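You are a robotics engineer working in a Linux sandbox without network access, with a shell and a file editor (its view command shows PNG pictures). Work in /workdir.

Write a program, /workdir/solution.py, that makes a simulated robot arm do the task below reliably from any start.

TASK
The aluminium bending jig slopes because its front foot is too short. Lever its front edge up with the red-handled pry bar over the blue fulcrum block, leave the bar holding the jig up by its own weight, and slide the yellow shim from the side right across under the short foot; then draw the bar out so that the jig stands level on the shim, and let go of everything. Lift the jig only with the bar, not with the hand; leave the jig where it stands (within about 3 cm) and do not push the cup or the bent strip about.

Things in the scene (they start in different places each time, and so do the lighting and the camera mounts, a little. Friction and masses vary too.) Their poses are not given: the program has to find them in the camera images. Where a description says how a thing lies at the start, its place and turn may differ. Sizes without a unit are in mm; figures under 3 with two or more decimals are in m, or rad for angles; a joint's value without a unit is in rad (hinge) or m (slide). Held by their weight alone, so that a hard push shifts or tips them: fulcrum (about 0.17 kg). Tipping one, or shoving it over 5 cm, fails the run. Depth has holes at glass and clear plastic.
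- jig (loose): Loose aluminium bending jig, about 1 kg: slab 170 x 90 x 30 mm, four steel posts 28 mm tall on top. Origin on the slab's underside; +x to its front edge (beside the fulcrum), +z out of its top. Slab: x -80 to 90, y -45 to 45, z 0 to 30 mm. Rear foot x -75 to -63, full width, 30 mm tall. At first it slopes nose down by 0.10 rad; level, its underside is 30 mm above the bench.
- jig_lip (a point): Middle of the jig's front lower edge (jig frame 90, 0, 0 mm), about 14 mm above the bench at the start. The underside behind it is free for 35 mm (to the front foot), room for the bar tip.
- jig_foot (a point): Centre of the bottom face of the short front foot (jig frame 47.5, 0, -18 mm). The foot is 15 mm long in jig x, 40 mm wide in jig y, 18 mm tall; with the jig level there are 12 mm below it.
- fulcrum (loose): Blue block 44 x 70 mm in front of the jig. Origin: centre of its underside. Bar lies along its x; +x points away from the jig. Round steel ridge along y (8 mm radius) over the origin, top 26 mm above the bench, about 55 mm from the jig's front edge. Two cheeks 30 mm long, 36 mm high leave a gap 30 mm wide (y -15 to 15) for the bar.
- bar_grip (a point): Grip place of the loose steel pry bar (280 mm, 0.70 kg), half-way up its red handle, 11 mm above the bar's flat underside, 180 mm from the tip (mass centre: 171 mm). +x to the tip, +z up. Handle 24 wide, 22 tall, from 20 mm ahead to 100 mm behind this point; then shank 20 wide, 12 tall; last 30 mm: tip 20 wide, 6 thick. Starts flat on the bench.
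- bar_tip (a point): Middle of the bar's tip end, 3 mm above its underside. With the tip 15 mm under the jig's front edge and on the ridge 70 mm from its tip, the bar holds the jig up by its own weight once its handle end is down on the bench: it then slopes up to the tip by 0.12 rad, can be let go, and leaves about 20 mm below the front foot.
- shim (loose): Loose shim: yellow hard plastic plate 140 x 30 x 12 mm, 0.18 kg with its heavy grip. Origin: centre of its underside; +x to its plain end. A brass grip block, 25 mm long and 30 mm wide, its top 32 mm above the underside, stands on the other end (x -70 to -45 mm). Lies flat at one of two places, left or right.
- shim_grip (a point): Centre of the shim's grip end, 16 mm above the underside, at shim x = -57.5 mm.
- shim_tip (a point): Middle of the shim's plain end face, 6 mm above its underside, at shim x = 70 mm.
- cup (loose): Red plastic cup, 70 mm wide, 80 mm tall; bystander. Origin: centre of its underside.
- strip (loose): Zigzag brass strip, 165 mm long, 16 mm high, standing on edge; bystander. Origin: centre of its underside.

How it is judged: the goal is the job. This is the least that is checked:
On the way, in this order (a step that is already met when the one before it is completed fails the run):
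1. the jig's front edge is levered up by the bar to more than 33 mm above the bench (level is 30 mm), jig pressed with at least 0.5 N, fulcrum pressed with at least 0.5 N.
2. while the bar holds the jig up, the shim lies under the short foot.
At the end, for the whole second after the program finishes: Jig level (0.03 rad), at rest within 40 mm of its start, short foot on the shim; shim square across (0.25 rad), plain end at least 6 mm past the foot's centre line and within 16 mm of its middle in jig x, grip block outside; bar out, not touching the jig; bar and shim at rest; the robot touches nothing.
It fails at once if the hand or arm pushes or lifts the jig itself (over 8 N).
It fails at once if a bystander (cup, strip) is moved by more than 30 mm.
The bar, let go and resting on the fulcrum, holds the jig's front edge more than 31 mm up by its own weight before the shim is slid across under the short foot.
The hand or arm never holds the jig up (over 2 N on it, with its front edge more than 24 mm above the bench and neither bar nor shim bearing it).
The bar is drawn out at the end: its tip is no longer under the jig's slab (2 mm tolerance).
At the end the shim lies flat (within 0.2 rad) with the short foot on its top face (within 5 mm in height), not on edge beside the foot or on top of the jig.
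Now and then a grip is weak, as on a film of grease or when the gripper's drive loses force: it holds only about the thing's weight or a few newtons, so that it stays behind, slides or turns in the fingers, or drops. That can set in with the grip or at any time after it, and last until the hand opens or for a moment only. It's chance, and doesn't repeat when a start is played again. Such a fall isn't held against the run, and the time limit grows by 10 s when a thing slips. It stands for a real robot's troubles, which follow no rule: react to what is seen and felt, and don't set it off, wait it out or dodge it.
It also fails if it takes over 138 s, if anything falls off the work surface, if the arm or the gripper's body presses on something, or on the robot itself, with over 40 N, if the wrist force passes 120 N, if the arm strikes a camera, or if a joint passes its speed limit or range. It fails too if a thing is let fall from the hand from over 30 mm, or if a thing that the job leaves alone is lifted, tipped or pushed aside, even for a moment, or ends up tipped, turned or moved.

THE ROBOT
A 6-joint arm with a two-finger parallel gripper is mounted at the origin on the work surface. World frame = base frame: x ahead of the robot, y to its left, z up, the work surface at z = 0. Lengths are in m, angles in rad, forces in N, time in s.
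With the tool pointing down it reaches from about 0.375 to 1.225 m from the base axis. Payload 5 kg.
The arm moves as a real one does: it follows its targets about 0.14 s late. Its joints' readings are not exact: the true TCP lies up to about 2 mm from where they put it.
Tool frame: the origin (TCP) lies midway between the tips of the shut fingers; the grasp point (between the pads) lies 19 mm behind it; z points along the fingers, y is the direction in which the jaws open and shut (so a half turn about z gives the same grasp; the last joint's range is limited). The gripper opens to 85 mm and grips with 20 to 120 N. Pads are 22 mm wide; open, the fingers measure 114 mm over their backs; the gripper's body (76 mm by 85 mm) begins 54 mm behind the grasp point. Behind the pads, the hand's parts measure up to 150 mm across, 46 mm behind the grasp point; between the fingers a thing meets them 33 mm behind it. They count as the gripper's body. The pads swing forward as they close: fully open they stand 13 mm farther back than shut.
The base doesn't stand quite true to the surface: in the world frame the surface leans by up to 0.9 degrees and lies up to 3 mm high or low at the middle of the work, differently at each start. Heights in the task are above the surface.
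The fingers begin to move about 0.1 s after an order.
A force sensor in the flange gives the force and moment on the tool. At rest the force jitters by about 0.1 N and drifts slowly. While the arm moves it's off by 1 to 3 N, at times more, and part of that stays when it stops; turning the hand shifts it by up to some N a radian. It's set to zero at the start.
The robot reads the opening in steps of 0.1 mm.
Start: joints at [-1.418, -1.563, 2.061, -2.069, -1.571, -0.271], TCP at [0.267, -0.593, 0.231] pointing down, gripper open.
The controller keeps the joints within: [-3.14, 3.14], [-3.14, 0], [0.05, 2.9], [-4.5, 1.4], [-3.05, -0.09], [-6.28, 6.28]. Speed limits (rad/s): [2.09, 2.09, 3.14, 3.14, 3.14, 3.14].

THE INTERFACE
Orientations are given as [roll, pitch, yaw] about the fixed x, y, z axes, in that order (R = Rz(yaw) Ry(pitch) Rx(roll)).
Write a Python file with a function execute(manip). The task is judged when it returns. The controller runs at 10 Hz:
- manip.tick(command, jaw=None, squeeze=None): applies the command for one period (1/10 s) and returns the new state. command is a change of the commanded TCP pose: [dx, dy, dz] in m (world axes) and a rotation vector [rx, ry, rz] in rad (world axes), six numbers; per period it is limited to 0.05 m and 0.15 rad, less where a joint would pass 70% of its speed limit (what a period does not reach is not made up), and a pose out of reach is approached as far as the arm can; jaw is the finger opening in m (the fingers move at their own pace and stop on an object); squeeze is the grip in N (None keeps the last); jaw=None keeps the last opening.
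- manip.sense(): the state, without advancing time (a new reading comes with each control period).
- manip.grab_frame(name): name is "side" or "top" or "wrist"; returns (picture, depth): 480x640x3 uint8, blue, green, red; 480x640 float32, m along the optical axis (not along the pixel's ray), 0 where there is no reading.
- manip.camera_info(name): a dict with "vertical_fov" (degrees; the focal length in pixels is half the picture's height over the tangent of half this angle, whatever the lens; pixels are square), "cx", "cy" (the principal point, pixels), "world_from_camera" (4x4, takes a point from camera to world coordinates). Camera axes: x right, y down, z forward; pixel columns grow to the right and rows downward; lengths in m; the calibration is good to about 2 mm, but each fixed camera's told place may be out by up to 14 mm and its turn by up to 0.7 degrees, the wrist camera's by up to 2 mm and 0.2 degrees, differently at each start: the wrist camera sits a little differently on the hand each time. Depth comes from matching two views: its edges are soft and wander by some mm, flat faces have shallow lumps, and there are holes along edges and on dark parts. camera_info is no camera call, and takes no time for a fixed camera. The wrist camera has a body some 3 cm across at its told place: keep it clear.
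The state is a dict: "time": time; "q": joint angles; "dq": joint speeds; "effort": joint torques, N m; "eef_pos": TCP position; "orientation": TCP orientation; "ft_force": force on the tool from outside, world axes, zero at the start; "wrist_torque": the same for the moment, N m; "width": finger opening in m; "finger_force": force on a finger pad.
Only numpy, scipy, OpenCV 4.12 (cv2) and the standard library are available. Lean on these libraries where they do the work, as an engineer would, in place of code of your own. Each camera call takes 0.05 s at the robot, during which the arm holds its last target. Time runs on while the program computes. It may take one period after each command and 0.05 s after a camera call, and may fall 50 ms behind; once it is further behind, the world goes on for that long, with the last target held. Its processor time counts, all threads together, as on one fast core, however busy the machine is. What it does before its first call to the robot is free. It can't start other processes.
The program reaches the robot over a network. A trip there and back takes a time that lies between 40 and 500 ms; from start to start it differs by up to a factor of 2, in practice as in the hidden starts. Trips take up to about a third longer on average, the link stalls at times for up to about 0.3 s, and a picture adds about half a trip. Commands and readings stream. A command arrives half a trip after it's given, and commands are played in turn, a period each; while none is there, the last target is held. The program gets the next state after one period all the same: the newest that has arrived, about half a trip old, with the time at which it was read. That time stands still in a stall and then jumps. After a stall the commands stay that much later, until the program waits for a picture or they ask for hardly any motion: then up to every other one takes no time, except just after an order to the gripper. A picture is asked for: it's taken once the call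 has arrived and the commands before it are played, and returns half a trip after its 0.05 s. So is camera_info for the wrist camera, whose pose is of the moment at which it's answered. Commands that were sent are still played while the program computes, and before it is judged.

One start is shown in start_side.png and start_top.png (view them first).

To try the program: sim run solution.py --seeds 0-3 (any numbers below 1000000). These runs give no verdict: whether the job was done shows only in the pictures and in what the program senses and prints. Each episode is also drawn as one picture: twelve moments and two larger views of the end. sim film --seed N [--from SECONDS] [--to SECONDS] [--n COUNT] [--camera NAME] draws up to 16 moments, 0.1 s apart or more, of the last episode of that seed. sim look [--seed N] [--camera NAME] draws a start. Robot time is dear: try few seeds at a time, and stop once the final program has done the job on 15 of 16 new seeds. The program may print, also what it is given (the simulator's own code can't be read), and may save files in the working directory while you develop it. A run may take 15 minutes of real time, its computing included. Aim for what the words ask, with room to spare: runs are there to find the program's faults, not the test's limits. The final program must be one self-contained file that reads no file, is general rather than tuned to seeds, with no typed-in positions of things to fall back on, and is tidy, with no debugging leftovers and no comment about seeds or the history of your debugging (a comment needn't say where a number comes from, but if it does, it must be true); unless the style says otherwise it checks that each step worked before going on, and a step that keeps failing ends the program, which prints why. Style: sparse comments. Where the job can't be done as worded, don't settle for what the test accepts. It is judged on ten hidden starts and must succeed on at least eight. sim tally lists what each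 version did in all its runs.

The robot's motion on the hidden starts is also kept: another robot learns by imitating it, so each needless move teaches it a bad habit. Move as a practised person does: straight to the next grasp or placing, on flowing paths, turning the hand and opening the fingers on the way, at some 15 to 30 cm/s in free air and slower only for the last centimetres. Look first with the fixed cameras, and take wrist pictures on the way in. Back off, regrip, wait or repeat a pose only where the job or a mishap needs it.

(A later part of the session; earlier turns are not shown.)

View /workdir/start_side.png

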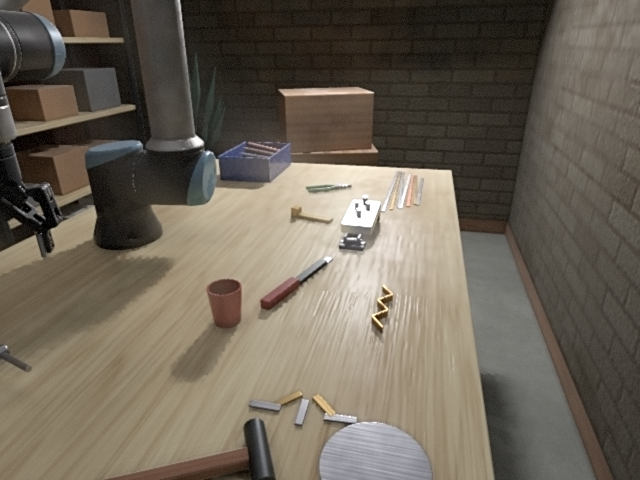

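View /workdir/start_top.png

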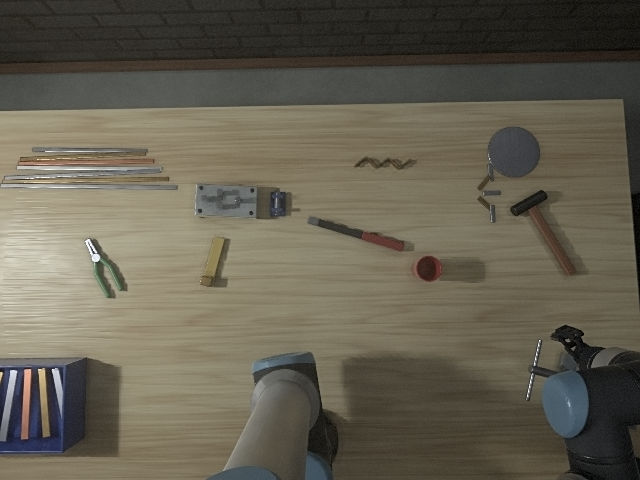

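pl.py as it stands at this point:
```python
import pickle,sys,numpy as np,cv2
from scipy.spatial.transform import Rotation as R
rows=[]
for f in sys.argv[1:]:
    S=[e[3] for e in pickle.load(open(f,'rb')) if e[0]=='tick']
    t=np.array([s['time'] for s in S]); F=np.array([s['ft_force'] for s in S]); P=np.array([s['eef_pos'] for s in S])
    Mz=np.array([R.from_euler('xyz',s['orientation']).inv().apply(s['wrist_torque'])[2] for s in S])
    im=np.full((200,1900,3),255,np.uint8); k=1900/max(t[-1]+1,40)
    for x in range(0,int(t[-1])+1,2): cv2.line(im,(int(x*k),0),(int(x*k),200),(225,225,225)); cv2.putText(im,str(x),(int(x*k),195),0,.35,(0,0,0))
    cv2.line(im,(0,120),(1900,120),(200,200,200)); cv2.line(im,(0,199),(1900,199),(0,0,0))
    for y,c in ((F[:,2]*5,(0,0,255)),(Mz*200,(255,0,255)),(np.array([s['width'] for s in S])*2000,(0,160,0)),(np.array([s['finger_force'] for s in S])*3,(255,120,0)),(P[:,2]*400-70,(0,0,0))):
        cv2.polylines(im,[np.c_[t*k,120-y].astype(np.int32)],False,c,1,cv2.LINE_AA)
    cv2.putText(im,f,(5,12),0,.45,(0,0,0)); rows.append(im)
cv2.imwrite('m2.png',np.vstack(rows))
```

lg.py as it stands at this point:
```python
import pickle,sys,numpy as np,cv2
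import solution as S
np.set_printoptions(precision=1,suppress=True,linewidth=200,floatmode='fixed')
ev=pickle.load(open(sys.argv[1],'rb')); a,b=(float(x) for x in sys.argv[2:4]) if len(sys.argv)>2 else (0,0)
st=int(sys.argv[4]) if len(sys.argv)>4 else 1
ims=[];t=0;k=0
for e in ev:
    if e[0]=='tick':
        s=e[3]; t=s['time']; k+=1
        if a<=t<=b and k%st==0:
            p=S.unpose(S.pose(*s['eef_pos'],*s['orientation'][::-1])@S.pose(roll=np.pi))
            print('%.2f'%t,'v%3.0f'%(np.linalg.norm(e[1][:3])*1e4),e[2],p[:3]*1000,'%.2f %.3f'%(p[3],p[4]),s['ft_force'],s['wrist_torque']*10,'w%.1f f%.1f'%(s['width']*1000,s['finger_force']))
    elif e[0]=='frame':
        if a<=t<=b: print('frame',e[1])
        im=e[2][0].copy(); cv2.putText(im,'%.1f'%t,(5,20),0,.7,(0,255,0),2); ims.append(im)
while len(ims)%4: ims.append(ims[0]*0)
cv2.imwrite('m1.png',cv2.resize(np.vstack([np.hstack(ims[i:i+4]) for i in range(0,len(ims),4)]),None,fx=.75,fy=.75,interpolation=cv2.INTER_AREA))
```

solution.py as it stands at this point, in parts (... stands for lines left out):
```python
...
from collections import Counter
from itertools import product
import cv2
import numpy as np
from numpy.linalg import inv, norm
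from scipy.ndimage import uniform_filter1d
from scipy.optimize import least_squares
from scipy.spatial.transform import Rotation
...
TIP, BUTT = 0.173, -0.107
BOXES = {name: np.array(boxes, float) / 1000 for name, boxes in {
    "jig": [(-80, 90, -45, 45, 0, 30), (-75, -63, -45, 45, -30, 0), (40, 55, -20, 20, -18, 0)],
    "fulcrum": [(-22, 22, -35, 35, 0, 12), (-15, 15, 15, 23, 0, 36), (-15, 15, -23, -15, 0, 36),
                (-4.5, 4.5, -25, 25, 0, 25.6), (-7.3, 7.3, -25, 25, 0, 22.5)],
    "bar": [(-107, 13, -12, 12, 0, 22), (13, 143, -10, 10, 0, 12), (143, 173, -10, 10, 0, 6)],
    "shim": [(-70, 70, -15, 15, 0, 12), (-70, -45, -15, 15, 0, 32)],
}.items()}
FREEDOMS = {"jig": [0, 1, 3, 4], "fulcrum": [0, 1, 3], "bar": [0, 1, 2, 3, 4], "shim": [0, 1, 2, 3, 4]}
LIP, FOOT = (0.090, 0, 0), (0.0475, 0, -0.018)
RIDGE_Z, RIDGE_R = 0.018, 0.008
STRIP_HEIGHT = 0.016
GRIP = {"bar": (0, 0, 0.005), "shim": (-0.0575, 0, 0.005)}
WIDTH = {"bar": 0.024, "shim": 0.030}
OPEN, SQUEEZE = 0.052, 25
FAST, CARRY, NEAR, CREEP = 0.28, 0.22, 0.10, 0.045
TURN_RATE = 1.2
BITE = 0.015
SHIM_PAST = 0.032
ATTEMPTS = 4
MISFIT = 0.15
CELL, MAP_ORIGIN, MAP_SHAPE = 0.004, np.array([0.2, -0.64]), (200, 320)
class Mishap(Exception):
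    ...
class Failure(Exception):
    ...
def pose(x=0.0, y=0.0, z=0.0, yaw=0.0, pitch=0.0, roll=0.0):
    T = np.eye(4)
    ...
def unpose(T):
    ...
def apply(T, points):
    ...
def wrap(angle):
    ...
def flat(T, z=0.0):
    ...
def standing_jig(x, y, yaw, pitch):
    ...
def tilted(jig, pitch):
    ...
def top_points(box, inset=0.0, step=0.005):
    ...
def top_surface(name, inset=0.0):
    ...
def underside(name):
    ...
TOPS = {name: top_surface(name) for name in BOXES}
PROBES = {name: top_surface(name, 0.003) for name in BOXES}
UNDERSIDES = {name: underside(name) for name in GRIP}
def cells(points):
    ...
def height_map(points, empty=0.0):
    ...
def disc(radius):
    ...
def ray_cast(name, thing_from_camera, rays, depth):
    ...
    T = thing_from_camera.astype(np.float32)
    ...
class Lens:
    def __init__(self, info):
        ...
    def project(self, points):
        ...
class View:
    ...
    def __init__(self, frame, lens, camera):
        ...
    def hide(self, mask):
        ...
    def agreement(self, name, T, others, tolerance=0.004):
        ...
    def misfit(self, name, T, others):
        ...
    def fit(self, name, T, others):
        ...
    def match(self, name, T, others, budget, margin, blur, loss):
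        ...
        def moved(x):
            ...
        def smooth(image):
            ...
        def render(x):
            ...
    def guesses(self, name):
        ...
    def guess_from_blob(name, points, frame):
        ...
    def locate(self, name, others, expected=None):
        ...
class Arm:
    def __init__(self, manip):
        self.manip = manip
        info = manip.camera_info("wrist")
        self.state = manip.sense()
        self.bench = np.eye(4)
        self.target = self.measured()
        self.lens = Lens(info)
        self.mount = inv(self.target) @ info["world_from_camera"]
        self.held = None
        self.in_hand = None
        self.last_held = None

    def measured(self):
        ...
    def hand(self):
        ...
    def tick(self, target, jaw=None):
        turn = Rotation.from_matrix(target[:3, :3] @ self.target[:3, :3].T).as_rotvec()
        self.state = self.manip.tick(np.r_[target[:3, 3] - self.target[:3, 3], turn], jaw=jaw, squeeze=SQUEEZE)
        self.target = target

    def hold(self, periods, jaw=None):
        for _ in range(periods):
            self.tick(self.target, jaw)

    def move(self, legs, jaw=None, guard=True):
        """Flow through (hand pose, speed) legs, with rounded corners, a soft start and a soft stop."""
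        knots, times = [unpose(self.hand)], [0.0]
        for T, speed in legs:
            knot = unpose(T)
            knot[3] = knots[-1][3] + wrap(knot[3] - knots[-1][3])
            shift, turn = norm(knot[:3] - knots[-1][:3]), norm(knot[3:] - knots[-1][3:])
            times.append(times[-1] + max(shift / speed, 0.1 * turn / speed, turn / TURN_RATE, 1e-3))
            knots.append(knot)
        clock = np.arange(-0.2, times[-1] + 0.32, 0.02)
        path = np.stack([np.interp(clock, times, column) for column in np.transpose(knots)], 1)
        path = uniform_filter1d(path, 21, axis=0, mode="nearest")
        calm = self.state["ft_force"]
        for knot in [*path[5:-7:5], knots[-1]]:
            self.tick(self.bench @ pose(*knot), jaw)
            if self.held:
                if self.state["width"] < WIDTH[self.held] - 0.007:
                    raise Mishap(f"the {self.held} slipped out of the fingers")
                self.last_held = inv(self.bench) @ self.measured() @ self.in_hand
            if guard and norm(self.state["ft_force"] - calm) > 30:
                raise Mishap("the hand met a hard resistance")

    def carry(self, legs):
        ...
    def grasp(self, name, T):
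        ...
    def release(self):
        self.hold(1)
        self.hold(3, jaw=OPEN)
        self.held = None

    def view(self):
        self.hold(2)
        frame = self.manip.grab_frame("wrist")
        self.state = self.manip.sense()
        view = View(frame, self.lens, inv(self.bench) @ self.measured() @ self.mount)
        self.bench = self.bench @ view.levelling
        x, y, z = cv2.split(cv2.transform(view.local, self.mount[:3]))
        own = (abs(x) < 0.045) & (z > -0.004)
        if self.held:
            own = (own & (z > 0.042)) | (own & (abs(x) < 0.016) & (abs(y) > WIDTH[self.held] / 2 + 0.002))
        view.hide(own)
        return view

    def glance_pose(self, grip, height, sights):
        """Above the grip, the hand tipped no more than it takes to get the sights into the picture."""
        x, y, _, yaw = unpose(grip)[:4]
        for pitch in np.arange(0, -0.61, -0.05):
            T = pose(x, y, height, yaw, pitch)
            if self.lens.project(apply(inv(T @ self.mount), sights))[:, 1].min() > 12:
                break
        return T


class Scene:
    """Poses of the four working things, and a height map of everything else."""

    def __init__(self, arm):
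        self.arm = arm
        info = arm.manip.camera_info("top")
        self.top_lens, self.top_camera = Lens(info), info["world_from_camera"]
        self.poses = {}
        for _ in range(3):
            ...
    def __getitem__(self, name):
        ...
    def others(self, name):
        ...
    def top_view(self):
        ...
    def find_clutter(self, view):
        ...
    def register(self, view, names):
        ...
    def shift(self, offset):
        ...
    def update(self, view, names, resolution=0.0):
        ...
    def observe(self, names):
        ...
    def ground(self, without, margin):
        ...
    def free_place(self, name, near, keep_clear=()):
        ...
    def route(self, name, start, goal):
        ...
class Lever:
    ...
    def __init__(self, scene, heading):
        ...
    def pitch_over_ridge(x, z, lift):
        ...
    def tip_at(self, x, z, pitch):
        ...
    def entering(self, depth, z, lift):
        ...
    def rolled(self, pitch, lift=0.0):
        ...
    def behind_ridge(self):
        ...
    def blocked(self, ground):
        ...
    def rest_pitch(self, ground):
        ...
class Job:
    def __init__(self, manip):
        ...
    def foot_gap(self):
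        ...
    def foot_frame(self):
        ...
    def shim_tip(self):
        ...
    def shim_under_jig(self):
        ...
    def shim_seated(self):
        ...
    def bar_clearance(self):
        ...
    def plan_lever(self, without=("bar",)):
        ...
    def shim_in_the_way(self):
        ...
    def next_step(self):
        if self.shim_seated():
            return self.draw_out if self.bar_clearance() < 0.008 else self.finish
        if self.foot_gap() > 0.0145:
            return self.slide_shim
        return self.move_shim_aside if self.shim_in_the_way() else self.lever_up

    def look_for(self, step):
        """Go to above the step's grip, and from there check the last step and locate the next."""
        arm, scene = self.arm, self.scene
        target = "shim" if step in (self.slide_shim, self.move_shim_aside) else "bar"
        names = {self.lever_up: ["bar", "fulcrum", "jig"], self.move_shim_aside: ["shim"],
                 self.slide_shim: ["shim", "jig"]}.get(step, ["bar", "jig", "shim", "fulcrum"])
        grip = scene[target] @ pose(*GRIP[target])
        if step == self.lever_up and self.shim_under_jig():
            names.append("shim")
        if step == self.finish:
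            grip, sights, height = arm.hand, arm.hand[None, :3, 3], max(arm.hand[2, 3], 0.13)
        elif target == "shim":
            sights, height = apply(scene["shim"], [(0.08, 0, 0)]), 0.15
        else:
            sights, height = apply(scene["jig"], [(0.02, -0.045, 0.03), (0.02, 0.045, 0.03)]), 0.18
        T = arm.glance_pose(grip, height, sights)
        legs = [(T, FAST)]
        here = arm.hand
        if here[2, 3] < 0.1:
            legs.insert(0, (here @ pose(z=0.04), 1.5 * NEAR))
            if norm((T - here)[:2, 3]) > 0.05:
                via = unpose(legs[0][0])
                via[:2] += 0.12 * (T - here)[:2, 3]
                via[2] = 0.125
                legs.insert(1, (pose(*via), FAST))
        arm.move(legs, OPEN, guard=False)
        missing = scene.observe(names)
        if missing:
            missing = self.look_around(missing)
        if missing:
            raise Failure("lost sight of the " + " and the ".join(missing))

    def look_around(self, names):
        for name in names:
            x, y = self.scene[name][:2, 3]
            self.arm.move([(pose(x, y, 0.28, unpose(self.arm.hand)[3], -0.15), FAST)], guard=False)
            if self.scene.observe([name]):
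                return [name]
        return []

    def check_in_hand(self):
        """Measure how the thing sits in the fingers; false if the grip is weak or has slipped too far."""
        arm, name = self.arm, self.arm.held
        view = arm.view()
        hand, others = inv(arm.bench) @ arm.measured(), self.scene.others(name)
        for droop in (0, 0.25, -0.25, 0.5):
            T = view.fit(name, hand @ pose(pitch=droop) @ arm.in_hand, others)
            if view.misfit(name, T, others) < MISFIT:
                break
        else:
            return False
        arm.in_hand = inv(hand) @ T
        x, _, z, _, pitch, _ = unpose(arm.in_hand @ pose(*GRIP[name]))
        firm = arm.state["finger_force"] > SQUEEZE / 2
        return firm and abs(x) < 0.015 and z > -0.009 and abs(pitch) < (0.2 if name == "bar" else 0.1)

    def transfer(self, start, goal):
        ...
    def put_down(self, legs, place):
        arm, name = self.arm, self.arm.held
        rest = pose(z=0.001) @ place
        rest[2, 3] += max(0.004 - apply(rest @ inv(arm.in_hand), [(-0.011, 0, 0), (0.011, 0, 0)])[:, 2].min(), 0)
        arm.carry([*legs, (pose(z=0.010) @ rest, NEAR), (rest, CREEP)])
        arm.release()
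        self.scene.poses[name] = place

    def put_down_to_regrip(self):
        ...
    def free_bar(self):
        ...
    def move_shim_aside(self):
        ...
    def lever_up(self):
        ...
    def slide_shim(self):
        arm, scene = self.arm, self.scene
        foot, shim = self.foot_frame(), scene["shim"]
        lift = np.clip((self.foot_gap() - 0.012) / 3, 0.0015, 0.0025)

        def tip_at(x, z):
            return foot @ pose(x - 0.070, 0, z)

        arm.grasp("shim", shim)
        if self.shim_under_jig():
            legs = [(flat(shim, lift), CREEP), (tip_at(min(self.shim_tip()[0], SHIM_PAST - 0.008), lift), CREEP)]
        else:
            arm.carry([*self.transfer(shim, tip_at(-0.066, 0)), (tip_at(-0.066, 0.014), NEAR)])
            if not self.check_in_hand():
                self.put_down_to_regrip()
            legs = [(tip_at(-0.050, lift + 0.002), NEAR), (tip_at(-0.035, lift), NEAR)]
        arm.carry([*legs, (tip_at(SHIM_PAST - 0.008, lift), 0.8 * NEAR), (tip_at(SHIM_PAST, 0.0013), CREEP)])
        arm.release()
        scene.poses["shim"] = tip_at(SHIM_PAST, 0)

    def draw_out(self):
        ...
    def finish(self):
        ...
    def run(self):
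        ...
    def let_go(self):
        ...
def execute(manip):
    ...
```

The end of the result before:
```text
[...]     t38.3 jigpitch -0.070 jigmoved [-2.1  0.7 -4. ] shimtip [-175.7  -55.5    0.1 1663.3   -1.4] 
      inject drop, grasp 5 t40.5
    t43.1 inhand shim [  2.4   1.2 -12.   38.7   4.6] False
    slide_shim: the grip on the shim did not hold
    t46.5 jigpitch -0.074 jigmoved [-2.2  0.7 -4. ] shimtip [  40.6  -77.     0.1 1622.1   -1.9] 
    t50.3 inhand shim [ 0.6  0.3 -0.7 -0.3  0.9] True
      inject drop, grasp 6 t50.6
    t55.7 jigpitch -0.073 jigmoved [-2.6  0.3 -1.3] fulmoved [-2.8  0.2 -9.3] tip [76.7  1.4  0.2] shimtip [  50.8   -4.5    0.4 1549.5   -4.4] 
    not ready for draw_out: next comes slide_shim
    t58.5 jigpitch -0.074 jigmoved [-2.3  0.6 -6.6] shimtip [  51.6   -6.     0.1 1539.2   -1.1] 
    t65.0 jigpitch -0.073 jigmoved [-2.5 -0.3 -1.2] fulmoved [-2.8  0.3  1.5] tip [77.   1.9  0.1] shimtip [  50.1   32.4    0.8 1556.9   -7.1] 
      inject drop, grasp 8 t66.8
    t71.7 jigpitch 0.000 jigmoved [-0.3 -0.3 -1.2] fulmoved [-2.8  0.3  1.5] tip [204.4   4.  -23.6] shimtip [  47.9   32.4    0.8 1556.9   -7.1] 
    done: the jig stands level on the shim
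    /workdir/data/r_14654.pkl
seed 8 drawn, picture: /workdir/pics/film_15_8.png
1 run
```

```bash
cd /workdir; export OMP_NUM_THREADS=1 OPENBLAS_NUM_THREADS=1; python3 pl.py data/r_14654.pkl; python3 lg.py data/r_14654.pkl; cat > st.py <<'E'
import pickle,sys,numpy as np
from scipy.spatial.transform import Rotation as R
np.set_printoptions(precision=2,suppress=True,linewidth=200)
for f in sys.argv[1:]:
    ev=pickle.load(open(f,'rb')); s0=[e for e in ev if e[0]=='sense'][0][1]; p=s0['eef_pos'].copy(); r=R.from_euler('xyz',s0['orientation']); o=[]
    for i,e in enumerate(ev):
        if e[0]=='tick': p=p+e[1][:3]; r=R.from_rotvec(e[1][3:])*r; last=e[3]['time']
        if e[0]=='frame' and e[1]=='wrist':
            s=ev[i+1][1]; o.append('%.1f(+%.2f): %.1fmm %.1fmr dq%.3f'%(s['time'],s['time']-last,np.linalg.norm(s['eef_pos']-p)*1e3,(R.from_euler('xyz',s['orientation'])*r.inv()).magnitude()*1e3,abs(s['dq']).max()))
    print(f,*o,sep=' | ')
E
python3 st.py data/r_*.pkl
```

View /workdir/m2.png

View /workdir/m1.png

```text
frame top
data/r_10109.pkl | 4.7(+0.92): 0.0mm 0.0mr dq0.004 | 9.1(+0.77): 0.8mm 1.4mr dq0.004 | 15.3(+1.02): 0.0mm 0.0mr dq0.004 | 21.7(+0.84): 0.2mm 0.3mr dq0.003 | 27.3(+0.94): 0.0mm 0.0mr dq0.003 | 34.0(+0.78): 0.0mm 0.0mr dq0.002
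data/r_11106.pkl | 4.5(+0.72): 0.0mm 0.1mr dq0.004 | 8.8(+0.57): 0.8mm 1.4mr dq0.004 | 15.2(+0.61): 0.1mm 0.3mr dq0.002 | 19.9(+0.62): 0.2mm 0.3mr dq0.005 | 25.2(+0.56): 0.0mm 1.1mr dq0.017 | 31.8(+0.64): 0.0mm 0.1mr dq0.002
data/r_12408.pkl | 4.6(+0.82): 0.0mm 0.1mr dq0.003 | 8.9(+0.72): 0.8mm 1.4mr dq0.004 | 15.7(+0.76): 0.0mm 0.1mr dq0.003 | 21.1(+0.73): 0.2mm 0.3mr dq0.004 | 26.4(+0.77): 0.0mm 0.2mr dq0.004 | 33.3(+0.83): 0.0mm 0.0mr dq0.003
data/r_13390.pkl | 4.6(+0.67): 0.0mm 0.1mr dq0.001 | 9.2(+0.72): 0.8mm 1.3mr dq0.003 | 15.9(+0.96): 0.0mm 0.1mr dq0.001 | 22.3(+0.71): 0.2mm 0.3mr dq0.004 | 27.8(+0.74): 0.0mm 0.1mr dq0.003 | 34.3(+0.62): 0.1mm 0.1mr dq0.006
data/r_14654.pkl | 4.5(+0.73): 0.0mm 0.2mr dq0.005 | 9.9(+0.72): 0.0mm 0.1mr dq0.001 | 14.6(+0.73): 0.0mm 0.0mr dq0.004 | 17.9(+0.76): 0.0mm 0.0mr dq0.005 | 23.0(+0.69): 0.8mm 1.3mr dq0.002 | 27.1(+0.78): 0.0mm 0.2mr dq0.006 | 31.6(+0.67): 0.8mm 1.7mr dq0.009 | 38.3(+0.69): 0.0mm 0.2mr dq0.005 | 43.1(+0.58): 0.2mm 0.4mr dq0.004 | 46.5(+0.58): 0.0mm 0.0mr dq0.003 | 50.3(+0.78): 0.2mm 0.3mr dq0.004 | 55.7(+0.68): 0.0mm 0.1mr dq0.004 | 58.5(+0.70): 0.0mm 0.2mr dq0.005 | 65.0(+0.58): 0.1mm 1.5mr dq0.022 | 71.7(+0.67): 0.0mm 0.0mr dq0.001
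data/r_5365.pkl | 4.0(+0.62): 0.0mm 0.1mr dq0.003 | 8.3(+0.62): 0.9mm 1.4mr dq0.005 | 15.2(+0.57): 0.1mm 0.4mr dq0.005 | 20.2(+0.63): 0.2mm 0.3mr dq0.003 | 25.6(+0.66): 0.0mm 0.1mr dq0.003 | 32.4(+0.59): 0.0mm 0.2mr dq0.003
data/r_6339.pkl | 4.7(+0.78): 0.0mm 0.0mr dq0.003 | 9.6(+0.80): 0.9mm 1.4mr dq0.003 | 16.3(+0.78): 0.1mm 0.5mr dq0.010 | 21.7(+0.80): 0.2mm 0.3mr dq0.005 | 27.3(+0.83): 0.0mm 0.1mr dq0.004 | 34.0(+0.79): 0.0mm 0.0mr dq0.004
data/r_7338.pkl | 3.9(+0.66): 0.0mm 0.0mr dq0.003 | 10.4(+0.55): 0.1mm 0.4mr dq0.005 | 14.8(+0.55): 0.8mm 1.4mr dq0.003 | 21.2(+0.62): 0.0mm 0.0mr dq0.004 | 27.3(+0.65): 0.2mm 0.3mr dq0.001 | 32.5(+0.69): 0.0mm 0.2mr dq0.005 | 39.1(+0.62): 0.0mm 0.0mr dq0.004
data/r_8108.pkl | 4.8(+0.80): 0.0mm 0.1mr dq0.003 | 9.4(+0.90): 0.8mm 1.4mr dq0.002 | 16.1(+1.18): 0.0mm 0.0mr dq0.002 | 21.0(+0.89): 0.2mm 0.3mr dq0.002 | 26.6(+0.88): 0.0mm 0.4mr dq0.005 | 33.6(+0.96): 0.0mm 0.0mr dq0.005
data/r_9107.pkl | 4.7(+0.64): 0.0mm 0.1mr dq0.003 | 9.1(+0.62): 0.8mm 1.3mr dq0.003 | 15.4(+0.73): 0.0mm 0.0mr dq0.004 | 21.6(+0.62): 0.2mm 0.4mr dq0.004 | 26.9(+0.60): 0.0mm 0.3mr dq0.004 | 33.6(+0.58): 0.0mm 0.1mr dq0.004
```

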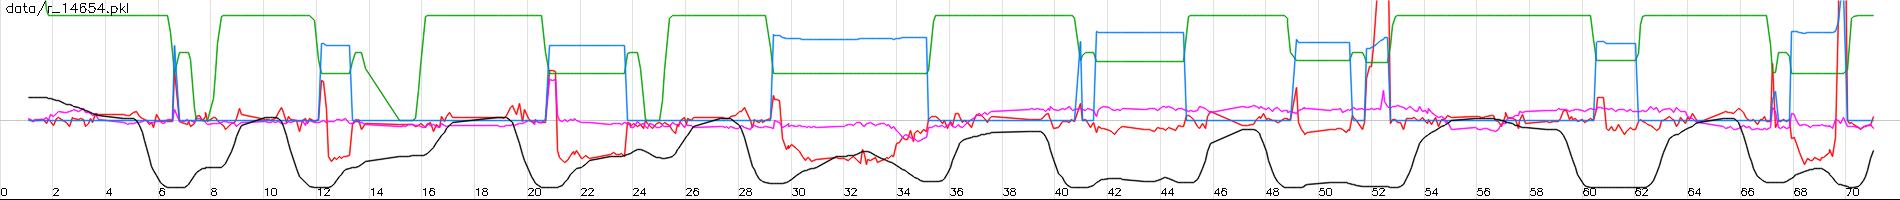

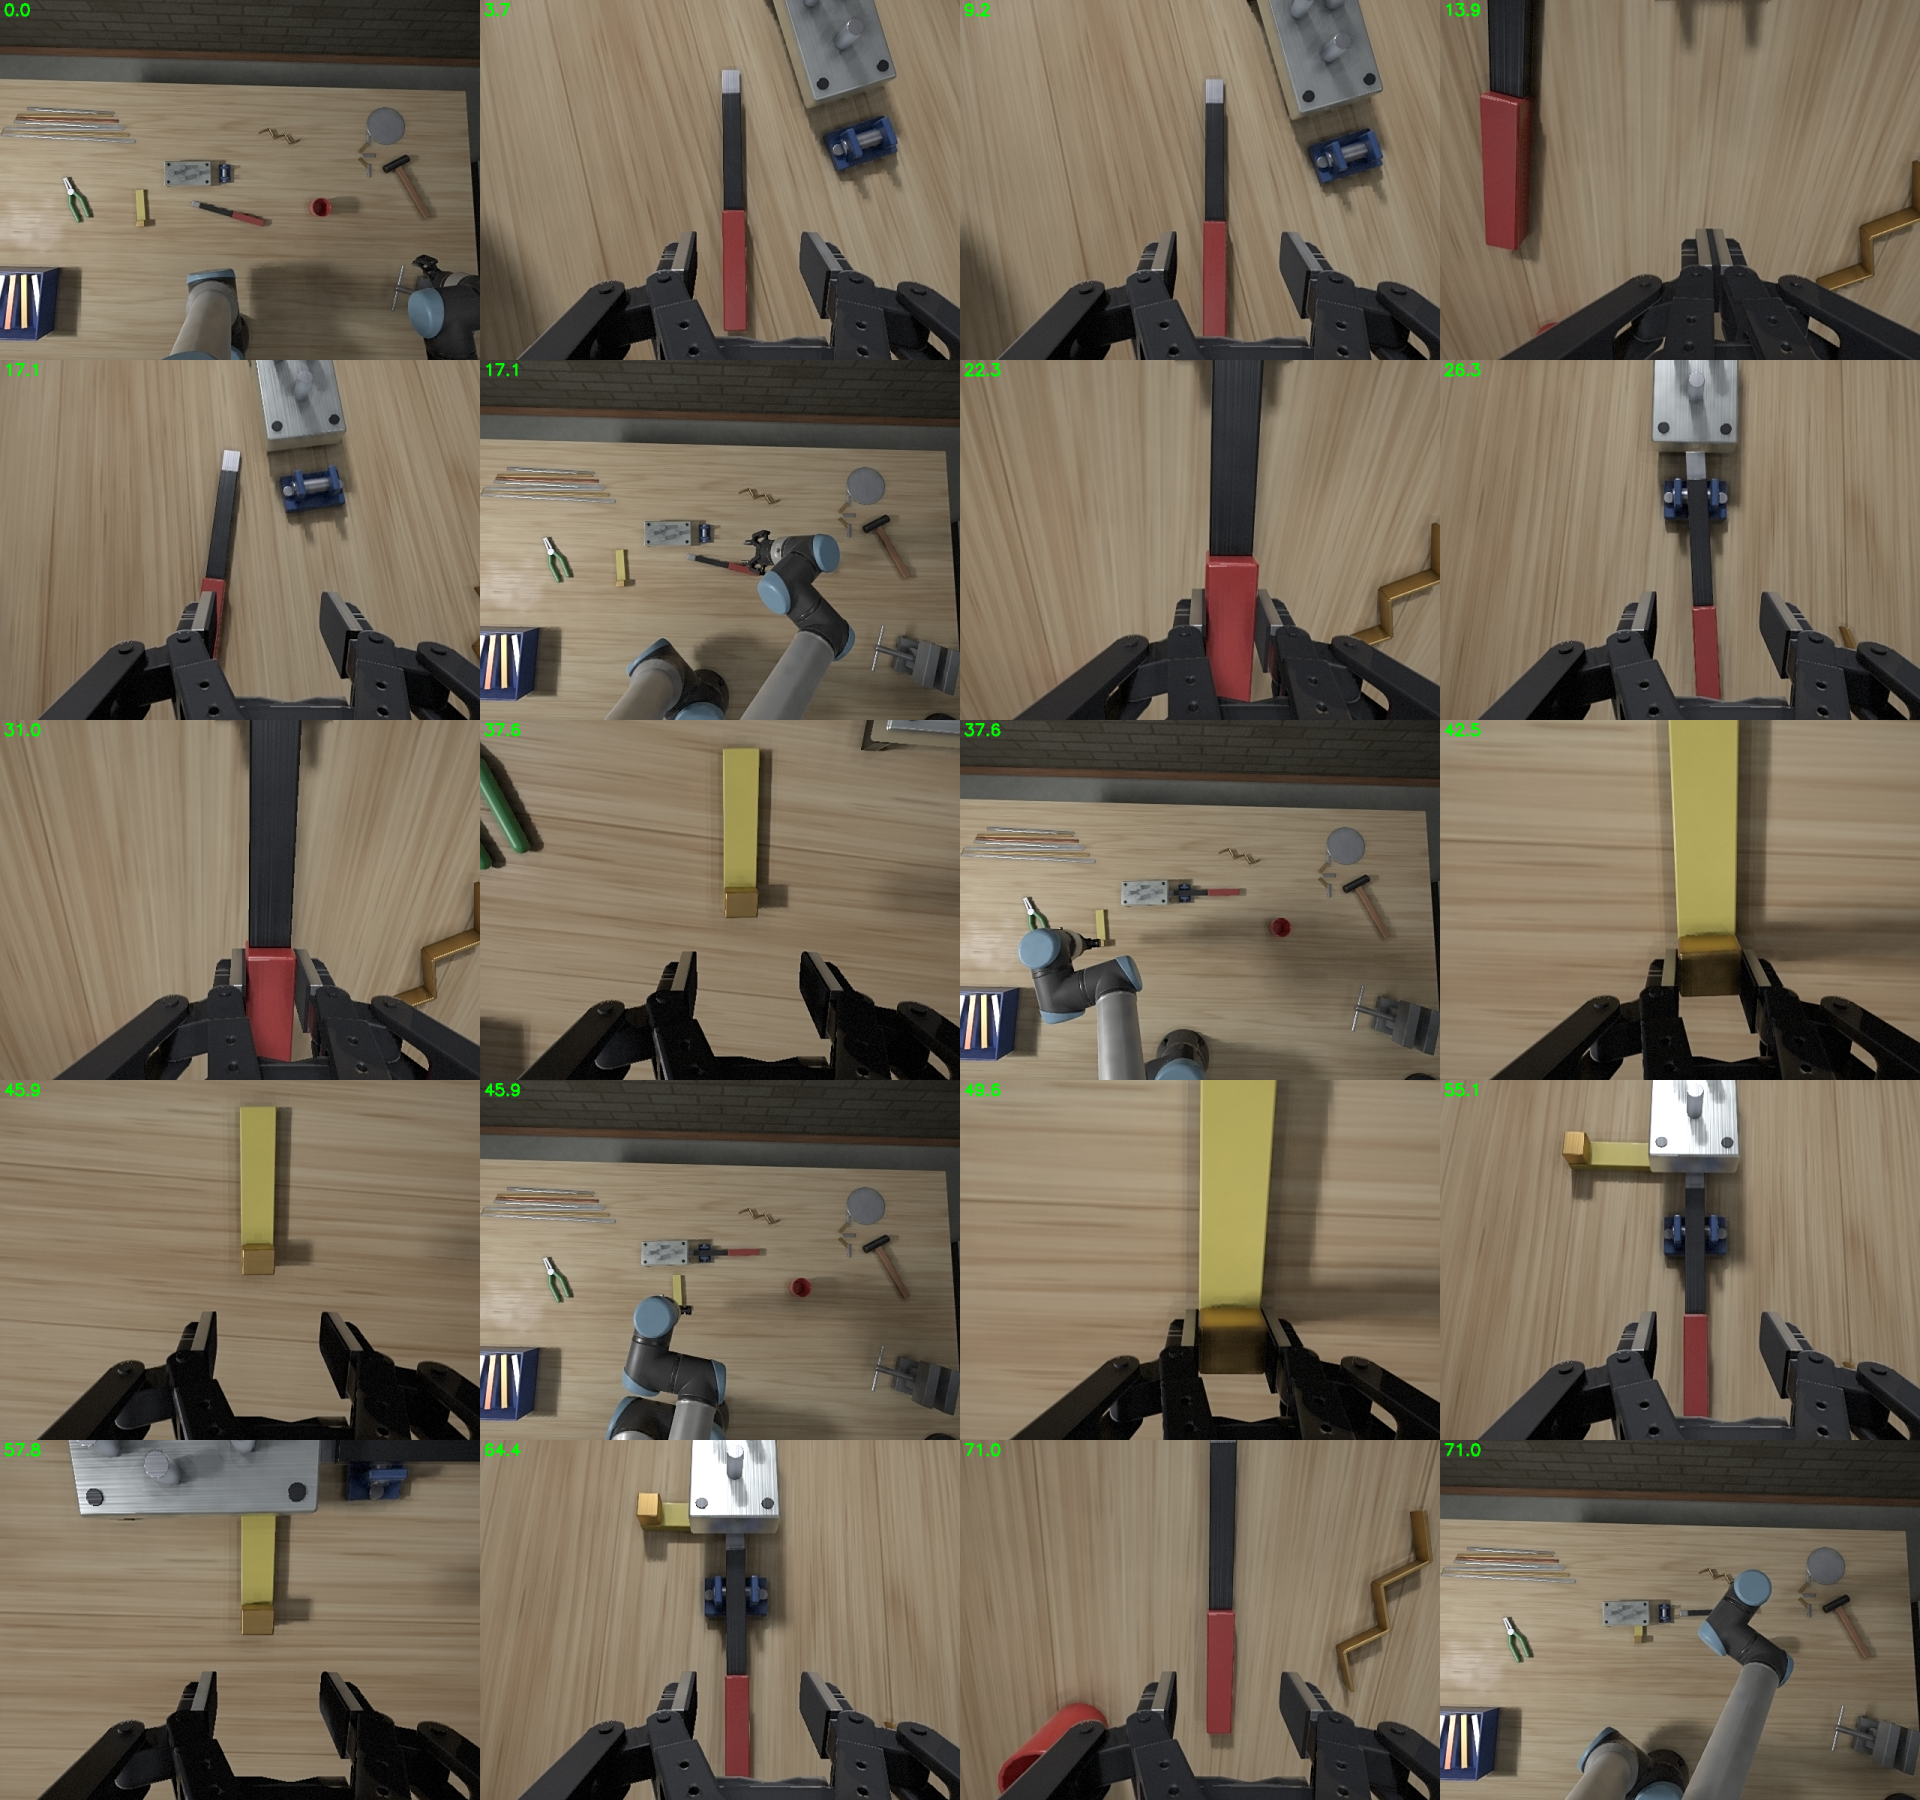

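```bash
cd /workdir; python3 lg.py data/r_14654.pkl 51 52.9; python3 lg.py data/r_14654.pkl 69.2 70.2; sim tally
```

```text
51.06 v 84 0.034 [396.7 102.1  17.6] 0.04 0.010 [ 4.6 -0.1 -2.6] [-0.2  0.0 -0.5] w29.6 f25.8
51.13 v 80 0.034 [398.1 102.1  16.8] 0.04 0.010 [ 3.9  0.8 -1.9] [ 0.0  1.0 -0.5] w29.6 f25.8
51.19 v 80 0.0 [400.3 102.2  15.8] 0.04 0.010 [ 4.0  0.1 -2.2] [-0.0  1.0 -0.5] w29.6 f25.8
51.29 v 80 None [406.5 102.3  13.5] 0.04 0.009 [5.1 0.7 0.9] [ 2.1  3.0 -0.6] w33.8 f0.9
51.33 v 79 None [409.0 102.4  12.7] 0.04 0.009 [4.8 0.6 0.6] [ 0.1  0.0 -0.6] w34.0 f0.0
51.42 v 72 None [417.3 102.6  10.5] 0.04 0.009 [ 4.8  0.8 -0.0] [ 0.0 -0.1 -0.5] w34.0 f0.0
51.65 v 62 None [436.3 103.2   8.3] 0.04 0.009 [ 4.5  0.9 -2.0] [-0.1 -0.4 -0.6] w34.0 f0.0
51.75 v 44 None [444.5 103.5   8.1] 0.04 0.009 [ 4.9  0.7 -0.4] [ 0.0 -0.2 -0.5] w31.5 f0.0
51.82 v 25 None [450.0 103.7   8.2] 0.04 0.008 [ 1.5 -0.2  8.4] [ 0.1  9.2 -0.5] w28.9 f23.9
51.92 v 12 None [458.0 104.0   8.1] 0.04 0.008 [ 1.9  0.2 10.7] [ 0.0 10.7 -0.6] w28.9 f24.0
51.99 v  2 None [464.0 104.2   8.1] 0.04 0.008 [ 0.0  0.8 10.7] [-0.1 11.5 -0.6] w28.9 f24.0
52.09 v  0 None [471.6 104.5   8.0] 0.04 0.008 [ 0.6  0.1 14.8] [-0.1 15.0 -0.6] w28.9 f24.4
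52.23 v  0 0.052 [481.0 104.8   7.9] 0.04 0.007 [-3.8  0.4 26.2] [-0.4 25.3 -0.6] w28.9 f25.5
52.36 v  0 0.052 [486.9 104.9   7.8] 0.04 0.006 [-7.0  0.2 37.2] [-0.4 34.8 -0.6] w28.9 f26.6
52.46 v  0 0.052 [489.6 105.0   7.6] 0.04 0.006 [-7.9  0.5 38.5] [-2.9 35.9 -1.6] w28.9 f26.9
52.52 v 21 0.052 [490.5 105.0   7.6] 0.04 0.006 [-8.6  1.0 43.1] [-2.3 39.9 -1.0] w28.9 f27.3
52.62 v 57 0.052 [491.3 105.0   7.6] 0.04 0.006 [-9.9  0.4 44.3] [-2.4 41.2 -0.8] w28.9 f27.5
52.74 v 95 0.052 [490.7 105.2   6.9] 0.04 0.008 [ 4.2  0.8 -0.6] [ 0.1  0.3 -0.6] w37.3 f0.0
52.81 v155 0.052 [490.3 105.3   6.5] 0.04 0.008 [5.3 1.2 0.0] [-0.0 -0.0 -0.7] w47.1 f0.0
69.36 v 16 None [ 602.5 -214.6   40.5] 1.62 -0.000 [ 6.0  6.0 -6.5] [-1.8 -0.3  0.4] w23.0 f29.1
69.39 v  6 None [ 602.6 -215.9   37.8] 1.62 -0.000 [ 6.1  6.2 -5.9] [-1.4 -0.2  0.3] w23.0 f29.1
69.47 v  0 None [ 602.5 -217.5   30.7] 1.62 -0.001 [ 6.1  6.0 -7.3] [-0.8 -0.3  0.4] w23.0 f29.1
69.60 v  0 0.052 [ 602.4 -218.1   20.7] 1.62 -0.001 [ 5.4  7.4 -3.4] [ 1.3  0.6 -0.0] w23.0 f29.5
69.70 v  0 0.052 [ 602.4 -218.2   14.4] 1.62 -0.001 [ 5.5  8.9 21.4] [ 6.9 -1.4 -0.1] w23.0 f32.9
69.79 v  0 0.052 [ 604.4 -219.6   12.7] 1.62 0.003 [-10.8  17.3  73.3] [29.3 53.6 -0.1] w23.0 f39.5
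69.89 v 21 0.052 [ 604.9 -220.3   11.0] 1.62 0.004 [-16.2  15.4  76.9] [22.9 64.0 -0.5] w23.0 f42.5
70.05 v 57 0.052 [ 605.3 -220.5    9.8] 1.62 0.005 [ 8.0  3.9 -0.1] [-2.1 -2.5  0.4] w25.5 f0.0
70.13 v 96 0.052 [ 603.0 -218.7    6.7] 1.62 0.001 [ 6.5  6.8 -0.7] [0.4 0.4 0.3] w37.5 f0.0
version 1, cap.py: 1 runs, on seeds 0; peak wrist force 0 N, highest fall 0 mm, largest shift of a thing to be left alone 0 mm
version 2, cap2.py: 4 runs, on seeds 0-1,10-11; peak wrist force 2 N, highest fall 0 mm, largest shift of a thing to be left alone 0 mm
version 3, dev.py: 1 runs, on seeds 10; peak wrist force 11 N, highest fall 0 mm, largest shift of a thing to be left alone 16 mm
version 4, dev.py: 2 runs, on seeds 0-1; peak wrist force 26 N, highest fall 0 mm, largest shift of a thing to be left alone 16 mm
version 5, dev.py: 6 runs, on seeds 2-7; peak wrist force 18 N, highest fall 0 mm, largest shift of a thing to be left alone 16 mm
version 6, dev.py: 1 runs, on seeds 8; peak wrist force 93 N, highest fall 38 mm, largest shift of a thing to be left alone 16 mm
The program as it stands hasn't run.
```

```bash
cd /workdir; export OMP_NUM_THREADS=1 OPENBLAS_NUM_THREADS=1
python3 - <<'E'
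exec(open('ed.py').read())
rep('''            if self.held:
                if self.state["width"] < WIDTH[self.held] - 0.007:
                    raise Mishap(f"the {self.held} slipped out of the fingers")
                self.last_held = inv(self.bench) @ self.measured() @ self.in_hand
''','')
rep('''        self.target = target

''','''        self.target = target
        self.feel_grip()

    def feel_grip(self):
        if self.held and self.state["width"] < WIDTH[self.held] - 0.007:
            raise Mishap(f"the {self.held} slipped out of the fingers")
        if self.held and self.state["finger_force"] > 1:
            self.last_held = inv(self.bench) @ self.measured() @ self.in_hand

''')
rep('''        self.hold(1)
        self.hold(3, jaw=OPEN)
        self.held = None
''','''        self.held = None
        self.hold(1)
        self.hold(3, jaw=OPEN)
''')
rep('''        self.hold(2)
        frame = self.manip.grab_frame("wrist")
        self.state = self.manip.sense()
''','''        self.hold(4)
        frame = self.manip.grab_frame("wrist")
        self.state = self.manip.sense()
        self.feel_grip()
''')
rep('''        arm, name = self.arm, self.arm.held
        rest = pose(z=0.001) @ place
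''','''        arm, name = self.arm, self.arm.held
        arm.carry(legs)
        # A thing that has slid down in the fingers would otherwise be rammed into the bench.
        self.check_in_hand()
        rest = pose(z=0.0015) @ place
''')
rep("arm.carry([*legs, (pose(z=0.010) @ rest, NEAR), (rest, CREEP)])","arm.carry([(pose(z=0.008) @ rest, NEAR), (rest, CREEP)])")
rep("arm.carry([*self.transfer(shim, tip_at(-0.066, 0)), (tip_at(-0.066, 0.014), NEAR)])","arm.carry(self.transfer(shim, tip_at(-0.070, 0)))")
rep("legs = [(tip_at(-0.050, lift + 0.002), NEAR), (tip_at(-0.035, lift), NEAR)]","legs = [(tip_at(-0.058, lift + 0.004), NEAR), (tip_at(-0.042, lift), NEAR)]")
between("    def look_for(self","    def check_in_hand",'''    def look_for(self, step):
        """Go to above the step's grip, and from there check the last step and locate the next."""
        arm, scene = self.arm, self.scene
        names = {self.lever_up: ["bar", "fulcrum", "jig"] + ["shim"] * bool(self.shim_under_jig()),
                 self.move_shim_aside: ["shim"],
                 self.slide_shim: ["shim", "jig"]}.get(step, ["bar", "jig", "shim", "fulcrum"])
        if step == self.finish:
            arm.travel(flat(arm.hand, max(arm.hand[2, 3], 0.13)))
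            self.observe(names)
            return
        target = names[0]
        for _ in range(2):
            grip = scene[target] @ pose(*GRIP[target])
            if target == "shim":
                arm.glance(grip, 0.15, apply(scene["shim"], [(0.08, 0, 0)]))
            else:
                arm.glance(grip, 0.18, apply(scene["jig"], [(0.02, -0.045, 0.03), (0.02, 0.045, 0.03)]))
            self.observe(names)
            if norm(apply(scene[target], GRIP[target]) - grip[:3, 3]) < 0.045:
                break

    def observe(self, names):
        for name in self.scene.observe(names):
            x, y = self.scene[name][:2, 3]
            self.arm.travel(pose(x, y, 0.28, unpose(self.arm.hand)[3], -0.15))
            if self.scene.observe([name]):
                raise Failure(f"lost sight of the {name}")

''')
between("    def glance_pose","\n\nclass Scene",'''    def travel(self, goal):
        """Take the empty hand to a pose in free air, rising clear of the work first."""
        here, legs = self.hand, [(goal, FAST)]
        if here[2, 3] < 0.1:
            lift = here @ pose(z=0.04)
            way = (goal - here)[:2, 3]
            legs[:0] = [(lift, 1.5 * NEAR)]
            if norm(way) > 0.05:
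                legs[1:1] = [(pose(*0.12 * way, max(0.125 - lift[2, 3], 0)) @ lift, FAST)]
        self.move(legs, OPEN, guard=False)

    def glance(self, grip, height, sights):
        """Go above the grip, the hand tipped no more than it takes to get the sights into the picture."""
        x, y, _, yaw = unpose(grip)[:4]
        for pitch in np.arange(0, -0.61, -0.05):
            T = pose(x, y, height, yaw, pitch)
            if self.lens.project(apply(inv(T @ self.mount), sights))[:, 1].min() > 12:
                break
        self.travel(T)
''')
save()
E
mk(){ cat solution.py devtail.py inj.py > dev.py; echo "PLAN=$1" >> dev.py; }
mk "{1:(0,0.002,-0.3),2:39,3:(0.008,0.005,0.1),4:(0,0,-0.25),5:(0,0.006,0),6:13,7:20}"; sim run dev.py --seeds 9
```

```text
seed 9: ran (18.62 s, 0.58 s of it while the program computed)
  peaks (forces smoothed over 0.04 s; joint_speed as a share of its limit): {'wrist_N': 7.57, 'joint_speed': 0.3}
  printed:
    t5.3 jigpitch 0.101 {'jig': [0.68, 0.183, -1.468], 'fulcrum': [0.683, 0.039, 1.61], 'bar': [0.441, 0.004, 1.304], 'shim': [0.591, -0.271, 0.246]} 
      inject offset (0, 0.002, -0.3)
    t10.6 inhand bar [ -0.3  -0.3  -2.5   7.1 263.4] False
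    t12.8 inhand bar [ -0.5  -0.1  -2.5   1.9 279.3] False
    lever_up: the grip on the bar did not hold
    t16.9 jigpitch 0.101 jigmoved [-0.6 -0.1 -3.6] fulmoved [ -8.9 -42.6 -78.4] tip [114.5 -94.4  -5.6] 
    stopped: the bar has no room to hold the jig up over the fulcrum
    /workdir/data/r_15330.pkl
seed 9 drawn, picture: /workdir/pics/film_16_9.png
1 run
```

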